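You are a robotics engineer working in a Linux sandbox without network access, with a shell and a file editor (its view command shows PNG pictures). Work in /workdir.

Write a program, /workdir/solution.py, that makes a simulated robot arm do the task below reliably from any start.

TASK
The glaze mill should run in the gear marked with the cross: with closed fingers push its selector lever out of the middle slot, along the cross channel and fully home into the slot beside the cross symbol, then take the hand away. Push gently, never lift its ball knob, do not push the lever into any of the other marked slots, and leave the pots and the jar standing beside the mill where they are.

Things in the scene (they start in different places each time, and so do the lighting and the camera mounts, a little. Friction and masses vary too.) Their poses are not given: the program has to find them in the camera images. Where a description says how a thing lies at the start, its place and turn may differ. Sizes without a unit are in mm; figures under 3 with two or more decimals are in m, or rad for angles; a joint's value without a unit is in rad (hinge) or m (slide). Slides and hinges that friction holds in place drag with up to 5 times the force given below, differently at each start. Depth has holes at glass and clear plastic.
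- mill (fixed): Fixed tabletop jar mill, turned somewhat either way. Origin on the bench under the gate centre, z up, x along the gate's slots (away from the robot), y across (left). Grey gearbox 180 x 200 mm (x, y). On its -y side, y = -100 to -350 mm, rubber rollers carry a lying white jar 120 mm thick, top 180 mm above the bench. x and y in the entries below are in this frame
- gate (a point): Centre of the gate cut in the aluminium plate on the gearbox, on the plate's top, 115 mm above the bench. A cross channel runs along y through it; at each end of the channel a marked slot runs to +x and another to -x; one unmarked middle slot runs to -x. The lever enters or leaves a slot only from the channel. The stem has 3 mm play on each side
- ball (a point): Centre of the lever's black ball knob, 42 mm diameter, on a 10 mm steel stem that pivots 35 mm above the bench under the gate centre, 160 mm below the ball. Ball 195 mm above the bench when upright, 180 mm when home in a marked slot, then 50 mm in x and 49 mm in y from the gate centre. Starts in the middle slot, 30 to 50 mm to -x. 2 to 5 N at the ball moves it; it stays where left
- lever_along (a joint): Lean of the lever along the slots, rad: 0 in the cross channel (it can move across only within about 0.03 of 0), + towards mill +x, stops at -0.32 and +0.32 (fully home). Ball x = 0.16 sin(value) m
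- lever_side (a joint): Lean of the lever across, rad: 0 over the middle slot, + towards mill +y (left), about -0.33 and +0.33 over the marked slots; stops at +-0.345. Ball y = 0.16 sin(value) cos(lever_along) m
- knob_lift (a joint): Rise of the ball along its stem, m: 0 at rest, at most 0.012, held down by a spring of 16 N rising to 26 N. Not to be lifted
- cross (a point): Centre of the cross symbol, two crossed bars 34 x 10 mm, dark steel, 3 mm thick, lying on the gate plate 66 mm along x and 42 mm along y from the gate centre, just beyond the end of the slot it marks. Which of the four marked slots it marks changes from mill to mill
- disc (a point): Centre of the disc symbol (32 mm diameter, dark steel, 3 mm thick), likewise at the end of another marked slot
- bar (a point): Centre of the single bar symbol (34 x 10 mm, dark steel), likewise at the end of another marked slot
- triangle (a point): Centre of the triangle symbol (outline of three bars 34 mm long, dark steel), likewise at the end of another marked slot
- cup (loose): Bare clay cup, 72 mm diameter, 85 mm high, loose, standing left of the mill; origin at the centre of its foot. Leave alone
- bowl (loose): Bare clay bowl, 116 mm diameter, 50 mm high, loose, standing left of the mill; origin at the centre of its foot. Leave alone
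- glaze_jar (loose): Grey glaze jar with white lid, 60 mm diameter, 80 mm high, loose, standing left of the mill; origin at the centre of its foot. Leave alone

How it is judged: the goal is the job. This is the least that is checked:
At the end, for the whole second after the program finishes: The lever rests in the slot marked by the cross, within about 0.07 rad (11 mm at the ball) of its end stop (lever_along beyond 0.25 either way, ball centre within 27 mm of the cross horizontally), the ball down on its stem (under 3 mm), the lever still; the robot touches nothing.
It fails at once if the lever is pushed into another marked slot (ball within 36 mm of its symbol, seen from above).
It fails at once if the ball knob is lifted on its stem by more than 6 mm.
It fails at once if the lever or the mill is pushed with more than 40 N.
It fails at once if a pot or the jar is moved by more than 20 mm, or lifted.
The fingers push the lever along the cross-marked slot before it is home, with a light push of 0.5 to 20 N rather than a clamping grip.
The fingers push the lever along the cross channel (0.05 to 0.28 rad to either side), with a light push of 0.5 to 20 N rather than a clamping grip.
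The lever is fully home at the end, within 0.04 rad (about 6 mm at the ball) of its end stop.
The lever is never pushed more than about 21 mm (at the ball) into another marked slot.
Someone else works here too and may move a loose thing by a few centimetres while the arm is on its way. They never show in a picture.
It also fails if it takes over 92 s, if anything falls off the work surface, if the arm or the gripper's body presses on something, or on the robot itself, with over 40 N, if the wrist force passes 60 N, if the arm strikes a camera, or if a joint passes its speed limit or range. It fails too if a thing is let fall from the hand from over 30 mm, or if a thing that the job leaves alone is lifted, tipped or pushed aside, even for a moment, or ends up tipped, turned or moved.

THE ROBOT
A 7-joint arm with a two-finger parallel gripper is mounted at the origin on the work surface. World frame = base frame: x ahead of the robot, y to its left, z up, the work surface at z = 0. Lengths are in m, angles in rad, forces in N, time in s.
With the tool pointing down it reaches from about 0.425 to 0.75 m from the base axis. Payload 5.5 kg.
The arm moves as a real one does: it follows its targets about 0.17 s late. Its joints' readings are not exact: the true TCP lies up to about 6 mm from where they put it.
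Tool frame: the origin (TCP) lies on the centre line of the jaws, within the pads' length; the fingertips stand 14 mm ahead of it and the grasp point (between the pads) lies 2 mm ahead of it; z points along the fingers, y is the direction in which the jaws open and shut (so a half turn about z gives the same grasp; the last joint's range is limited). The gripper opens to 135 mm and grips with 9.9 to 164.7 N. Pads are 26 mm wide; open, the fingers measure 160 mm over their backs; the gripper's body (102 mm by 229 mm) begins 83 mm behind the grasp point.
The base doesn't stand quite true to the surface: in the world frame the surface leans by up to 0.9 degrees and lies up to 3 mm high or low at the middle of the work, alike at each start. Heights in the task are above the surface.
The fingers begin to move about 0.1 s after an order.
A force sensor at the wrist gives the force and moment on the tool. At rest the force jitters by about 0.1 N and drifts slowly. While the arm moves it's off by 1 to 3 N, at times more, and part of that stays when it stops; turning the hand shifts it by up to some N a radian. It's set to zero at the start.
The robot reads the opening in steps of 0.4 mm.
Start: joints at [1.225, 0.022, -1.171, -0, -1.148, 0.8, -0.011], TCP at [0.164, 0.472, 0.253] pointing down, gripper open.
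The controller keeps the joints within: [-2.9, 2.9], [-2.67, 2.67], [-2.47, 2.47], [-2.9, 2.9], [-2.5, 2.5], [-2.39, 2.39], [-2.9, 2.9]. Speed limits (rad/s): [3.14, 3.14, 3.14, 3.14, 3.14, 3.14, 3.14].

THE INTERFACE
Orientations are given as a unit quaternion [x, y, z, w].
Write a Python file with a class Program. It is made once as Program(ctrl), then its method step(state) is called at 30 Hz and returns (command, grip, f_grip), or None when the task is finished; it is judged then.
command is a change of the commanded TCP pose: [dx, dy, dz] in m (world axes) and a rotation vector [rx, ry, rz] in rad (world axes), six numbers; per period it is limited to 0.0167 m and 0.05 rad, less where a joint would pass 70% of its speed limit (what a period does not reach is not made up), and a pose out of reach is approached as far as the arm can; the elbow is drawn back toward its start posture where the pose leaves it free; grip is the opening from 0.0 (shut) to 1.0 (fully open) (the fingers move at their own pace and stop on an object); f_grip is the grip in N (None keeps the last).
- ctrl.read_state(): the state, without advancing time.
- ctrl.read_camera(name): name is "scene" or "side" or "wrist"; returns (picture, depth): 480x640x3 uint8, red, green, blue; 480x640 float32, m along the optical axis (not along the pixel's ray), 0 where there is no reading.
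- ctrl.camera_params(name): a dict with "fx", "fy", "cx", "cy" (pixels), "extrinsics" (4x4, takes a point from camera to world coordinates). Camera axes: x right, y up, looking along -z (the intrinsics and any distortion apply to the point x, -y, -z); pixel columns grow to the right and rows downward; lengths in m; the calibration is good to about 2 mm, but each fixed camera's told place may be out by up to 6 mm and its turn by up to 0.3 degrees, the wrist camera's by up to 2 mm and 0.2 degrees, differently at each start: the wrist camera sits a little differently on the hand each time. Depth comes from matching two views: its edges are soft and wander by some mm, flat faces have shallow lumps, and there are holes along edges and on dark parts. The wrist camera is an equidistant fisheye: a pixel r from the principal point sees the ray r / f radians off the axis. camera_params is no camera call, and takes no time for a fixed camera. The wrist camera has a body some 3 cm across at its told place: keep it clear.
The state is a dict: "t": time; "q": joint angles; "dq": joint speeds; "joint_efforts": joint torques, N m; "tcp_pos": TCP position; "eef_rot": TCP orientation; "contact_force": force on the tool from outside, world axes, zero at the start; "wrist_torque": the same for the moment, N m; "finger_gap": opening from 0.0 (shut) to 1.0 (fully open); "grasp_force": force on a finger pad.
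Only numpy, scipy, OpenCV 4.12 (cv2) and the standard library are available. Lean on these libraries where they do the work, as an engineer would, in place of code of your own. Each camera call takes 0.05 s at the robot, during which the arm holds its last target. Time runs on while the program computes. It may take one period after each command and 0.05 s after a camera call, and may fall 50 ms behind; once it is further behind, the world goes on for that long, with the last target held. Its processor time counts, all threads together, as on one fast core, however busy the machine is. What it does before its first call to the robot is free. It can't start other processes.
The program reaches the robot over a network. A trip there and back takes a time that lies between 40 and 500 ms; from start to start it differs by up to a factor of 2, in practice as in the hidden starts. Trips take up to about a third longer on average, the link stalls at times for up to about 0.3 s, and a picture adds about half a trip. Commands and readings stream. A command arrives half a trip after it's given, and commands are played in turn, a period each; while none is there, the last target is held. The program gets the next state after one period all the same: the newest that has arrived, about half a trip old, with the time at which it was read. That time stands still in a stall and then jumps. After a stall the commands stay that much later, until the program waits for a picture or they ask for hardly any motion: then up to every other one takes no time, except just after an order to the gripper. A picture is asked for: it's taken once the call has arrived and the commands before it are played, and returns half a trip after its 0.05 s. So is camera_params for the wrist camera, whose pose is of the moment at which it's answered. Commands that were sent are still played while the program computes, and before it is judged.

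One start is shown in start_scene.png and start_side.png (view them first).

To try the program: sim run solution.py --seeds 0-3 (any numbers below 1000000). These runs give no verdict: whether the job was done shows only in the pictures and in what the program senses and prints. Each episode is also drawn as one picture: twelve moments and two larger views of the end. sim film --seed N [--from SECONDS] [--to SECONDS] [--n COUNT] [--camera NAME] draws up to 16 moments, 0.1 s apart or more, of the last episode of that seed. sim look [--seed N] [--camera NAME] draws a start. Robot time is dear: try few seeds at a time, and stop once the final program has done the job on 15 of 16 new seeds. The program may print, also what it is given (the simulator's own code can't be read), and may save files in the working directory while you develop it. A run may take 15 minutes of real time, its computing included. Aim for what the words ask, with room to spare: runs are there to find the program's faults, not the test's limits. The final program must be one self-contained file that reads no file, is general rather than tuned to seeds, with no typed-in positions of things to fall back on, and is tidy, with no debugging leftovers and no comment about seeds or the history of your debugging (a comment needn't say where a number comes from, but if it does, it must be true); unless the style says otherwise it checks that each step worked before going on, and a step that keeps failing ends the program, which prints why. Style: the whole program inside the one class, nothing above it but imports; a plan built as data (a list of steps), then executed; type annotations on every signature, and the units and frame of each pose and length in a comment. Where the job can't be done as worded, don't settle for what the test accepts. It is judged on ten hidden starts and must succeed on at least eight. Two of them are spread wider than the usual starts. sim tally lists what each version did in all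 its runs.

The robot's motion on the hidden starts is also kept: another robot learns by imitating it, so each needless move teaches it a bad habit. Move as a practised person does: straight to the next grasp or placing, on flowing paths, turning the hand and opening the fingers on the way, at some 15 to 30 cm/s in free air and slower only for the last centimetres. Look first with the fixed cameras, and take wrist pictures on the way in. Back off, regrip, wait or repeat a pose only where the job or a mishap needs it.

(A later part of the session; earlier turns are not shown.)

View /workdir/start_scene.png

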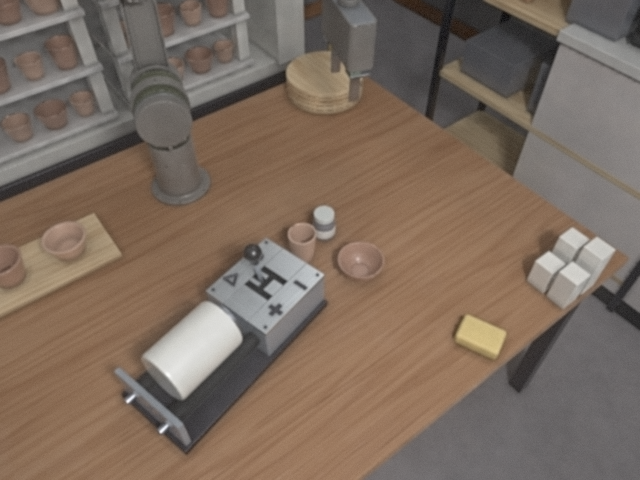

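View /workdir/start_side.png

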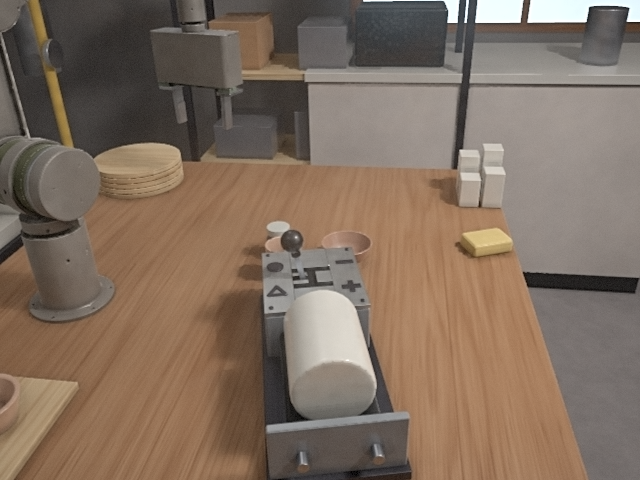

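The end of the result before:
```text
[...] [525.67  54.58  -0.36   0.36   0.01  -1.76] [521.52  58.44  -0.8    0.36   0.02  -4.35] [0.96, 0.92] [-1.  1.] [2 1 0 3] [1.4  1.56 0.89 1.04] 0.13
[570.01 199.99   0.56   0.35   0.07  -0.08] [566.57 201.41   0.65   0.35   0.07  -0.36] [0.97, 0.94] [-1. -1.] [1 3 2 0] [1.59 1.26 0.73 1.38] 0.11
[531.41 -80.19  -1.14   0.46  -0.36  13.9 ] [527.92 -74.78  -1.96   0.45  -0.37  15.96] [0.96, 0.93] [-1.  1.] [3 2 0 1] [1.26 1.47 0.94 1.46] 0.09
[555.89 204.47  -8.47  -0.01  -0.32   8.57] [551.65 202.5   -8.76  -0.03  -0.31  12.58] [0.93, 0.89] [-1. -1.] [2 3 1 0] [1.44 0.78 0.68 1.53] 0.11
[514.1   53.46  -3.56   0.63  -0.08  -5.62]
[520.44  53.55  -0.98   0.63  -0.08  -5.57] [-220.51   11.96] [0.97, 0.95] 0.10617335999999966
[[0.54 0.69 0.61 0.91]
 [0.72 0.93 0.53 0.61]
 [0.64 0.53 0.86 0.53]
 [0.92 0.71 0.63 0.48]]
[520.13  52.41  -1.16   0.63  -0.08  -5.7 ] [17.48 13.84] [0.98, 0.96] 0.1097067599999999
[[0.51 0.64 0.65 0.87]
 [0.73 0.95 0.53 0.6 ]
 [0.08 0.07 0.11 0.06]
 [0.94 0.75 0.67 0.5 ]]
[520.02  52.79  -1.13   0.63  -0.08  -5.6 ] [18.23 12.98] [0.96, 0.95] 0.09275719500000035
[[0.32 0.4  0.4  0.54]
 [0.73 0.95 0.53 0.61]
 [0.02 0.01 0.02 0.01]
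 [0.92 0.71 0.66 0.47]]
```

```bash
cd /workdir; cat > dev/tail.py <<'E'

import pickle, time
np.set_printoptions(precision=1,suppress=True,linewidth=200)
_B=Program
class Program(_B):
    def __init__(s,c):
        s.log=[];s.views=[];s.tag='';s.n=0;super().__init__(c)
    def step(s,st):
        r=super().step(st); s.log.append((s.tag,st,s.target.copy()))
        if r is None:
            f='data/r_%d.pkl'%time.time_ns()
            pickle.dump((s.log,s.views,s.mill,s.slot),open(f,'wb'))
            print(f,'slot',s.slot,'mill',s.mill[:3,3]*1e3,'yaw %.0f'%np.degrees(np.arctan2(s.mill[1,0],s.mill[0,0])))
        return r
    def _stroke(s,p):
        s.n+=1;s.tag='push%d'%s.n; yield from super()._stroke(p); s.tag='after%d'%s.n
    def _read_lever(s,v,m):
        s.views.append([tuple(v),m,None]); l=super()._read_lever(v,m); s.views[-1][2]=l
        print('t %.1f'%s.state['t'],'lever',l*1e3,'dmill',(np.linalg.inv(s.mill)@m)[:3,3]*1e3); return l
E
cat > dev/show.py <<'E'
import sys,pickle,glob,numpy as np,cv2
sys.path.insert(0,'.')
np.set_printoptions(precision=1,suppress=True,linewidth=200)
fs=sorted(glob.glob('data/r_*'))[-int(sys.argv[1]):];rows=[]
for f in fs:
    log,views,M,slot=pickle.load(open(f,'rb'));o=M[:3,3];Rm=M[:3,:3]
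    if len(sys.argv)>2:
      print(f)
      for tag,st,p in log[80::int(sys.argv[2])]: print(tag,'%.2f'%st['t'],(p-o)@Rm*1e3,(st['tcp_pos']-o)@Rm*1e3,st['contact_force']@Rm,'%.1f'%st['grasp_force'])
    row=[]
    for (g,z,fo,c,T,_),m,l in views[:4]:
        im=cv2.cvtColor((255*(g/255)**.7).astype('uint8'),cv2.COLOR_GRAY2BGR);im=cv2.resize(im,None,fx=2,fy=2)
        if l is not None:
            a,s=l;b=np.r_[.16*np.sin(a),.16*np.sin(s)*np.cos(a),.035+.16*np.cos(s)*np.cos(a),1];b=(np.linalg.inv(T)@m@b)[:3]*[1,-1,-1]
            d=np.linalg.norm(b);n=b/d;u=np.cross(n,[0,1,0]);u/=np.linalg.norm(u);w=np.cross(n,u);h=np.arcsin(.021/d)
            for t in np.arange(0,6.28,.2):
                r=n*np.cos(h)+np.sin(h)*(u*np.cos(t)+w*np.sin(t));px=r[:2]/np.linalg.norm(r[:2])*np.arccos(r[2])*fo+c;cv2.circle(im,tuple(np.rint(px*2+.5).astype(int)),1,(0,0,255),-1)
        row.append(im[300:760,390:890])
    rows.append(np.hstack(row+[row[0]*0]*(4-len(row))))
cv2.imwrite('pics/a.png',np.vstack(rows))
E
cat solution.py dev/tail.py > dev/logged.py; sim run dev/logged.py --seeds 4-5; python3 dev/show.py 2 4
```

View /workdir/pics/a.png

```text
seed 4: ran (15.95 s, 0.12 s of it while the program computed)
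  peaks (forces smoothed over 0.04 s; joint_speed as a share of its limit): {'wrist_N': 6.25, 'joint_speed': 0.27}
  printed:
    t 3.1 lever [-246.8  -15.1] dmill [ 0. -0.  0.]
    Try 1 to push the lever out of the middle slot failed: the ball is not in sight.
    Try 2 to push the lever out of the middle slot failed: the ball is not in sight.
    Try 3 to push the lever out of the middle slot failed: the ball is not in sight.
    Giving up: could not push the lever out of the middle slot.
    data/r_1799215814472690971.pkl slot [-1.  1.] mill [533.4  60.7  -1.4] yaw -4
seed 5: ran (15.83 s, 0.12 s of it while the program computed)
  peaks (forces smoothed over 0.04 s; joint_speed as a share of its limit): {'wrist_N': 6.46, 'joint_speed': 0.28}
  printed:
    t 3.2 lever [-222.2  -19.6] dmill [ 0. -0.  0.]
    Try 1 to push the lever out of the middle slot failed: the ball is not in sight.
    Try 2 to push the lever out of the middle slot failed: the ball is not in sight.
    Try 3 to push the lever out of the middle slot failed: the ball is not in sight.
    Giving up: could not push the lever out of the middle slot.
    data/r_1799215814487622242.pkl slot [1. 1.] mill [527.8  49.7  -2. ] yaw -1
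seed 4 drawn, picture: /workdir/pics/film_13_4.png
seed 5 drawn, picture: /workdir/pics/film_13_5.png
2 run
data/r_1799215814472690971.pkl
push1 3.41 [-111.7   -2.2  168.8] [-112.    -2.   169.2] [1.  0.3 0.3] 0.0
push1 3.55 [-110.2   -2.2  168.9] [-111.7   -1.9  169.3] [0.8 0.2 0.1] 0.0
push1 3.68 [-105.4   -2.2  169.4] [-111.5   -1.9  169.3] [ 0.8  0.3 -0. ] 0.0
push1 3.82 [-98.8  -2.2 170.8] [-109.5   -1.7  169.4] [-0.1  0.3  0.4] 0.0
push1 3.94 [-92.4  -2.3 173. ] [-104.2   -1.4  169.9] [-0.3 -0.2 -0.2] 0.0
push1 3.97 [-86.3  -2.3 175.7] [-102.8   -1.4  170.1] [ 0.1 -0.4 -0.5] 0.0
push1 4.22 [-80.4  -2.3 178.6] [-94.3  -1.8 172.4] [1.4 0.  0.2] 0.0
push1 4.36 [-74.3  -2.3 181.2] [-92.9  -1.9 173.1] [-0.   0.  -0.3] 0.0
push1 4.48 [-68.   -2.4 183.5] [-88.9  -1.9 175. ] [ 0.1 -0.  -0.7] 0.0
push1 4.62 [-61.7  -2.4 185.7] [-83.3  -2.  177.6] [ 0.4  0.3 -0.3] 0.0
push1 4.75 [-55.4  -2.4 187.5] [-77.5  -2.  180.2] [ 0.7 -0.2  0.5] 0.0
push1 4.86 [-48.8  -2.4 189.1] [-72.8  -2.1 182.2] [-1.6  0.6 -1.3] 1.2
push1 5.02 [-42.1  -2.4 190.4] [-66.7  -2.3 184.4] [-4.1  0.6 -3. ] 2.2
push1 5.15 [-37.1  -2.4 191.2] [-59.5  -2.2 186.6] [-3.9  1.  -4.3] 2.0
push1 5.28 [-34.   -2.4 191.7] [-52.8  -2.2 188.5] [-4.1  0.1 -3.5] 2.1
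push1 5.41 [-32.4  -2.4 191.9] [-46.3  -2.2 190. ] [-3.9  0.1 -4.3] 2.1
push1 5.53 [-32.1  -2.4 192. ] [-41.1  -2.2 191. ] [-4.  -0.5 -4.9] 2.1
after1 5.68 [-32.3  -2.4 192. ] [-35.9  -2.2 191.9] [-3.9 -0.1 -4. ] 2.2
after1 5.82 [-38.3  -4.8 191.6] [-33.5  -2.2 192.3] [-4.2 -0.6 -4.3] 2.1
after1 5.95 [-42.6 -20.4 189.5] [-32.4  -2.2 192.4] [-4.4 -0.6 -4.4] 2.1
after1 6.08 [-34.3 -38.1 187. ] [-32.3  -2.2 192.4] [-4.2 -0.5 -4.1] 2.2
after1 6.22 [-18.3 -48.5 184.6] [-35.6  -5.8 192.8] [0.5 1.6 0.7] 0.0
after1 6.35 [ -4.7 -49.9 182.9] [-38.3 -19.5 191.1] [-1.6 -0.3 -0. ] 0.0
after1 6.47 [ -0.1 -47.7 182.3] [-35.8 -34.7 189. ] [-1.6 -1.3 -0.6] 0.0
after1 6.61 [  0.  -47.4 182.3] [-19.5 -44.9 185.5] [ 1.6 -0.6 -0.3] 0.0
after1 7.03 [  3.2 -49.6 182.7] [ -0.  -47.6 182.8] [ 0.3 -0.2  0.1] 0.0
after1 7.17 [ 17.7 -49.1 184.1] [  0.2 -47.6 182.8] [ 0.3 -0.2  0. ] 0.0
after1 7.30 [ 34.9 -39.6 186. ] [  3.4 -47.6 183.3] [0.3 0.1 0.3] 0.0
after1 7.43 [ 45.7 -23.4 187.9] [ 15.2 -47.2 184.6] [-0.1  0.2 -0.3] 0.0
after1 7.57 [ 47.7  -8.6 189.3] [ 30.9 -42.7 186.2] [ 0.7 -1.2  0.4] 0.0
after1 7.70 [ 45.6  -2.6 189.9] [ 42.5 -30.1 187.8] [1.9 0.1 0.3] 0.0
push2 7.83 [ 45.   -2.4 190. ] [ 46.6 -15.8 189.2] [ 1.3  0.3 -0. ] 0.0
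push2 7.97 [ 44.7  -2.4 190. ] [ 46.1  -5.2 190.1] [ 0.2  0.9 -0.3] 0.0
push2 8.10 [ 43.1  -2.4 190.4] [ 45.7  -2.6 190.1] [ 0.3  0.  -0.2] 0.0
push2 8.23 [ 40.5  -2.4 190.8] [ 45.6  -1.8 190.1] [ 0.7  0.3 -0.1] 0.0
push2 8.38 [ 38.   -2.4 191.3] [ 45.5  -1.5 190.1] [ 0.6  0.4 -0.2] 0.0
push2 8.50 [ 35.9  -2.4 191.6] [ 42.7  -1.5 191.4] [-0.2  0.1 -0. ] 0.0
push2 8.62 [ 34.5  -2.4 191.8] [ 38.1  -1.9 191.8] [-0.4 -0.5 -0. ] 0.0
push2 8.74 [ 33.6  -2.4 191.9] [ 36.8  -1.7 192.1] [ 0.5 -0.1 -0.4] 0.0
push2 8.89 [ 33.3  -2.4 192. ] [ 35.   -1.8 192.4] [0.4 0.  0.3] 0.0
after2 9.03 [ 33.3  -2.4 192. ] [ 33.9  -1.7 192.5] [ 0.6 -0.1  0.1] 0.0
after2 9.16 [ 37.2  -3.4 191.8] [ 33.5  -1.7 192.5] [0.4 0.1 0.3] 0.0
after2 9.29 [ 43.2 -16.1 190.1] [ 33.4  -1.7 192.5] [0.4 0.1 0.3] 0.0
after2 9.43 [ 37.2 -34.6 187.6] [ 33.8  -2.2 192.5] [0.5 1.  0.3] 0.0
after2 9.57 [ 22.3 -47.  185.2] [ 39.2  -9.6 191.4] [1.3 0.5 0.6] 0.0
after2 9.70 [  7.1 -50.2 183.2] [ 39.2 -26.1 189.4] [ 1.2 -0.5  0.2] 0.0
after2 9.83 [  0.4 -48.2 182.4] [ 28.8 -40.8 186. ] [ 1.1 -0.8 -0.4] 0.0
after2 9.97 [  0.  -47.4 182.3] [ 14.6 -47.5 184.2] [ 0.3 -1.5  0.1] 0.0
after2 10.40 [  3.2 -49.6 182.7] [  0.7 -48.8 182.9] [0.1 0.2 0.2] 0.0
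after2 10.51 [ 17.7 -49.1 184.1] [  0.5 -48.8 182.9] [ 0.  -0.1  0.3] 0.0
after2 10.67 [ 34.9 -39.6 186. ] [  0.9 -48.8 183. ] [-0.6 -0.2  0.3] 0.0
after2 10.80 [ 45.7 -23.4 187.9] [ 12.6 -48.  184.5] [ 0.6 -0.6  0.1] 0.0
after2 10.93 [ 47.7  -8.6 189.3] [ 28.4 -43.1 186.2] [ 1.  -0.3 -0.3] 0.0
after2 11.07 [ 45.6  -2.6 189.9] [ 40.9 -30.4 187.9] [0.9 0.5 0.6] 0.0
push3 11.21 [ 45.   -2.4 190. ] [ 46.2 -14.6 189.5] [0.4 0.4 0.3] 0.0
push3 11.33 [ 44.6  -2.4 190. ] [ 46.   -6.  190.2] [ 0.2  0.3 -0.1] 0.0
push3 11.46 [ 42.9  -2.4 190.4] [ 45.4  -3.2 190.4] [0.5 0.3 0.1] 0.0
push3 11.58 [ 40.4  -2.4 190.8] [ 45.2  -2.5 190.5] [ 0.3  0.  -0.1] 0.0
push3 11.73 [ 37.8  -2.4 191.3] [ 45.1  -2.2 190.4] [ 0.8  0.2 -0.1] 0.0
push3 11.87 [ 35.6  -2.4 191.6] [ 44.1  -2.  191. ] [ 0.9 -0.1  0.1] 0.0
push3 12.00 [ 34.1  -2.4 191.8] [ 38.6  -2.4 191.5] [ 0.8 -0.6  0.1] 0.0
push3 12.13 [ 33.3  -2.4 191.9] [ 36.1  -2.4 192. ] [0.6 0.2 0.2] 0.0
push3 12.27 [ 33.   -2.4 192. ] [ 34.6  -2.4 192.4] [ 0.5  0.4 -0.2] 0.0
after3 12.41 [ 33.   -2.4 192. ] [ 33.7  -2.3 192.5] [0.5 0.3 0.4] 0.0
after3 12.53 [ 37.   -3.4 191.8] [ 33.2  -2.3 192.5] [0.6 0.2 0.1] 0.0
after3 12.66 [ 43.1 -16.  190.1] [ 33.2  -2.3 192.5] [0.4 0.5 0. ] 0.0
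after3 12.79 [ 37.2 -34.5 187.6] [ 33.5  -2.3 192.5] [0.9 0.9 0.5] 0.0
after3 12.93 [ 22.3 -47.  185.2] [ 39.5 -10.1 191.3] [1.1 0.5 0.5] 0.0
after3 13.07 [  7.2 -50.2 183.2] [ 38.9 -27.3 189.1] [ 2.   0.3 -0.3] 0.0
after3 13.20 [  0.4 -48.2 182.4] [ 28.8 -40.8 186. ] [ 1.1  0.1 -0.3] 0.0
after3 13.33 [ -0.  -47.4 182.3] [ 14.5 -47.5 184.1] [-1.1 -0.1  0.4] 0.0
after3 13.69 [ -0.  -51.5 182.4] [  1.  -48.9 182.9] [0.5 0.6 0.1] 0.0
after3 13.81 [ -0.  -62.7 189.9] [  0.6 -48.9 182.8] [ 0.6  0.1 -0.1] 0.0
after3 13.95 [ -0.  -65.  209.6] [  0.2 -49.3 182.9] [ 0.3  1.4 -0.3] 0.0
after3 14.08 [ -0.  -65.3 229.6] [  0.4 -56.4 184.4] [ 1.   0.7 -2.8] 0.0
after3 14.22 [ -0.  -65.4 246.7] [  0.4 -62.1 200. ] [ 0.2 -0.2 -0.9] 0.0
after3 14.35 [ -0.  -65.4 255.6] [  1.1 -64.1 221.8] [-0.1  0.1 -0.2] 0.0
after3 14.50 [ -0.  -65.4 257.3] [  1.3 -64.8 244.3] [ 0.3 -0.6  2.3] 0.0
data/r_1799215814487622242.pkl
 3.23 [-106.6   -5.3  169. ] [-111.2   -4.5  169.6] [ 0.7 -1.   0.6] 0.0
push1 3.58 [-106.1   -5.1  169.1] [-106.7   -5.1  169.5] [-0.  -0.4 -0.1] 0.0
push1 3.68 [-102.8   -4.5  169.9] [-106.5   -5.   169.4] [-0.1 -0.4 -0. ] 0.0
push1 3.83 [-97.   -3.7 171.6] [-105.3   -4.8  169.6] [ 0.  -0.8 -0.3] 0.0
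push1 3.98 [-90.7  -3.2 173.9] [-102.1   -4.4  170.2] [-0.1 -0.5  0.2] 0.0
push1 4.12 [-84.7  -3.  176.5] [-95.8  -3.7 171.7] [ 0.  -0.2  0.1] 0.0
push1 4.25 [-78.6  -3.  179.2] [-91.5  -3.3 173.7] [0.2 0.1 0.3] 0.0
push1 4.38 [-72.5  -3.  181.8] [-86.5  -2.8 176. ] [ 0.6 -0.8  0.2] 0.0
push1 4.52 [-66.2  -3.1 184.1] [-80.4  -2.3 178.8] [-0.2 -0.1  0.1] 0.0
push1 4.65 [-59.9  -3.1 186.2] [-74.5  -2.4 181.4] [ 0.4  0.2 -0.4] 0.0
push1 4.78 [-53.3  -3.1 188. ] [-69.2  -2.6 183.5] [-2.6 -0.2 -1.9] 1.2
push1 4.92 [-46.1  -3.1 189.5] [-64.1  -2.9 185.2] [-5.5  0.5 -3.2] 2.4
push1 5.05 [-40.1  -3.1 190.6] [-56.6  -2.8 187.3] [-5.   0.9 -3.6] 2.3
push1 5.18 [-35.8  -3.1 191.4] [-49.2  -2.8 189.1] [-4.4 -0.2 -3.3] 2.3
push1 5.32 [-33.1  -3.1 191.8] [-42.8  -2.8 190.5] [-4.3  0.1 -4.4] 2.2
push1 5.43 [-31.9  -3.1 191.9] [-38.2  -2.8 191.4] [-4.5 -0.2 -4.4] 2.3
push1 5.58 [-31.7  -3.1 192. ] [-34.3  -2.8 192.1] [-4.  -0.1 -4.7] 2.3
after1 5.72 [-32.7  -3.2 192. ] [-32.5  -2.9 192.3] [-4.5 -0.1 -4.3] 2.3
after1 5.84 [-40.2  -8.  191.2] [-31.9  -2.8 192.5] [-4.6 -0.4 -4.4] 2.3
after1 5.98 [-41.5 -25.8 188.8] [-31.9  -3.  192.4] [-4.6  0.4 -4.3] 2.3
after1 6.10 [-30.8 -42.2 186.3] [-35.5  -7.6 192.8] [-0.7  0.9  0.5] 0.0
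after1 6.25 [-14.3 -50.3 184. ] [-37.7 -23.7 190.7] [-0.4 -0.  -2. ] 0.0
after1 6.38 [ -2.7 -50.1 182.5] [-34.3 -38.  187.6] [-1.9 -0.6 -0.6] 0.0
after1 6.52 [ -0.  -48.2 182.2] [-15.2 -47.4 185. ] [ 1.3 -1.2 -0.3] 0.0
after1 6.83 [  0.1 -48.4 182.2] [ -0.6 -49.1 182.6] [ 0.2 -0.4 -0.1] 0.0
after1 6.96 [  5.9 -50.8 182.8] [  0.  -49.1 182.7] [ 0.1 -0.2 -0.1] 0.0
after1 7.09 [ 22.3 -48.3 184.4] [  1.  -49.1 182.9] [-1.  -0.6  0. ] 0.0
after1 7.22 [ 38.3 -36.7 186.4] [  8.3 -49.1 183.8] [-0.8 -0.5  0.1] 0.0
after1 7.36 [ 47.  -19.9 188.2] [ 22.6 -47.8 185.2] [ 0.1 -0.8  0.4] 0.0
after1 7.48 [ 47.3  -6.9 189.5] [ 36.  -38.9 186.7] [ 1.5 -0.7  0.2] 0.0
after1 7.62 [ 45.2  -3.2 189.9] [ 44.9 -23.8 188.4] [ 0.7 -1.1 -0.4] 0.0
push2 7.76 [ 45.   -3.1 190. ] [ 46.6 -10.  189.8] [ 0.4  0.7 -0. ] 0.0
push2 7.89 [ 44.4  -3.1 190.1] [ 46.1  -4.5 190. ] [ 0.1  0.1 -0. ] 0.0
push2 8.03 [ 42.5  -3.1 190.5] [ 46.   -3.1 190. ] [0.5 0.1 0. ] 0.0
push2 8.10 [ 39.8  -3.1 191. ] [ 46.   -2.9 190. ] [ 0.2 -0.   0.1] 0.0
push2 8.29 [ 37.4  -3.1 191.4] [ 44.8  -2.8 191.2] [ 0.3 -0.1  0.1] 0.0
push2 8.43 [ 35.3  -3.1 191.7] [ 41.5  -2.9 191.5] [ 0.6 -0.3 -0.7] 0.0
push2 8.56 [ 34.   -3.1 191.9] [ 38.3  -3.  191.8] [ 0.6  0.3 -0.1] 0.0
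push2 8.69 [ 33.3  -3.1 191.9] [ 36.7  -2.9 192.1] [ 0.5 -0.6 -0.2] 0.0
push2 8.82 [ 33.1  -3.1 192. ] [ 35.   -2.9 192.4] [-0.1 -0.2  0.3] 0.0
after2 8.96 [ 33.4  -3.1 192. ] [ 33.9  -2.8 192.5] [-0.1 -0.3  0.2] 0.0
after2 9.09 [ 39.2  -5.7 191.6] [ 33.3  -2.8 192.5] [ 0.  -0.1  0.1] 0.0
after2 9.22 [ 42.8 -21.6 189.4] [ 33.3  -2.8 192.5] [0.4 0.1 0.1] 0.0
after2 9.28 [ 34.1 -39.1 186.9] [ 33.7  -2.9 192.5] [ 0.2 -0.2  0.5] 0.0
after2 9.48 [ 18.1 -49.3 184.5] [ 41.9 -14.1 190.8] [-0.1 -1.1 -0. ] 0.0
after2 9.62 [  4.6 -50.6 182.8] [ 43.1 -23.7 190.2] [2.6 0.6 2.3] 0.0
after2 9.75 [  0.1 -48.4 182.2] [ 33.9 -37.  187.1] [ 1.2 -1.3  0.1] 0.0
after2 10.22 [  0.1 -48.4 182.2] [  1.1 -49.2 182.8] [ 0.2 -0.2 -0.2] 0.0
after2 10.38 [  5.9 -50.8 182.8] [  0.4 -49.1 182.7] [ 0.3 -0.5 -0.1] 0.0
after2 10.49 [ 22.3 -48.3 184.4] [  0.3 -49.1 182.7] [ 0.3 -0.1  0. ] 0.0
after2 10.63 [ 38.3 -36.7 186.4] [  5.3 -49.1 183.3] [-0.4  0.1 -0.1] 0.0
after2 10.77 [ 47.  -19.9 188.2] [ 20.6 -48.  185.3] [ 0.8 -0.7 -0.2] 0.0
after2 10.91 [ 47.3  -6.9 189.5] [ 36.2 -38.  187.1] [-0.2 -1.   0. ] 0.0
after2 11.04 [ 45.2  -3.2 189.9] [ 44.6 -22.6 188.7] [0.9 0.2 1.1] 0.0
push3 11.17 [ 44.9  -3.1 190. ] [ 46.4 -10.5 189.8] [ 0.6  0.7 -0.1] 0.0
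push3 11.31 [ 44.3  -3.1 190.1] [ 45.7  -4.5 190.2] [ 0.2  0.5 -0.4] 0.0
push3 11.44 [ 42.3  -3.1 190.5] [ 45.5  -3.1 190.3] [ 0.3 -0.  -0.1] 0.0
push3 11.57 [ 39.8  -3.1 191. ] [ 45.5  -2.8 190.3] [ 0.3 -0.2 -0.1] 0.0
push3 11.71 [ 37.2  -3.1 191.4] [ 45.3  -2.7 190.7] [ 0.4 -0.3  0.3] 0.0
push3 11.84 [ 35.3  -3.1 191.7] [ 40.9  -2.8 191.6] [ 0.3 -0.6  0.3] 0.0
push3 11.97 [ 33.9  -3.1 191.9] [ 36.6  -3.  192. ] [-0.  -0.   0.5] 0.0
push3 12.09 [ 33.2  -3.1 191.9] [ 35.6  -2.9 192.2] [ 0.6 -0.1  0. ] 0.0
push3 12.24 [ 33.   -3.1 192. ] [ 34.2  -2.9 192.5] [ 0.3 -0.3  0.3] 0.0
after3 12.36 [ 33.3  -3.1 192. ] [ 33.5  -2.8 192.5] [-0.1 -0.3 -0.2] 0.0
after3 12.51 [ 39.1  -5.7 191.6] [ 33.3  -2.9 192.6] [ 0.1 -0.3 -0.2] 0.1
after3 12.64 [ 42.8 -21.5 189.4] [ 33.3  -2.8 192.6] [ 0.3 -0.4 -0.1] 0.1
after3 12.77 [ 34.1 -39.1 186.9] [ 36.6  -5.  191.9] [-0.   1.   0.6] 0.0
after3 12.90 [ 18.1 -49.3 184.5] [ 41.  -17.9 191. ] [-0.2 -0.   0.2] 0.0
after3 13.04 [  4.6 -50.6 182.8] [ 35.1 -35.1 187.4] [ 0.7 -0.7 -0.3] 0.0
after3 13.18 [  0.1 -48.4 182.2] [ 21.  -45.9 184.8] [-0.4 -0.8 -0.8] 0.0
after3 13.29 [  0.  -48.1 182.2] [  9.8 -48.8 183.6] [-0.7 -0.2 -0.3] 0.0
after3 13.60 [  0.  -52.2 182.2] [  0.8 -49.  182.7] [ 0.1 -0.  -0. ] 0.0
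after3 13.75 [  0.  -63.4 189.8] [  0.3 -48.9 182.7] [ 0.4 -0.5 -0.1] 0.0
after3 13.88 [  0.  -65.7 209.5] [  0.2 -52.7 182.8] [0.2 0.1 0.6] 0.0
after3 14.02 [  0.  -66.1 229.4] [  1.  -60.3 188.9] [ 0.8 -0.6 -1.4] 0.0
after3 14.15 [  0.  -66.1 246.5] [  0.7 -64.1 208.8] [-0.8 -0.4  0.5] 0.0
after3 14.28 [  0.  -66.1 255.5] [  1.4 -65.3 230.7] [ 0.2 -0.4  0.2] 0.0
after3 14.41 [  0.  -66.1 257.2] [  1.3 -65.7 246.6] [ 0.6 -0.5  1.2] 0.0
```

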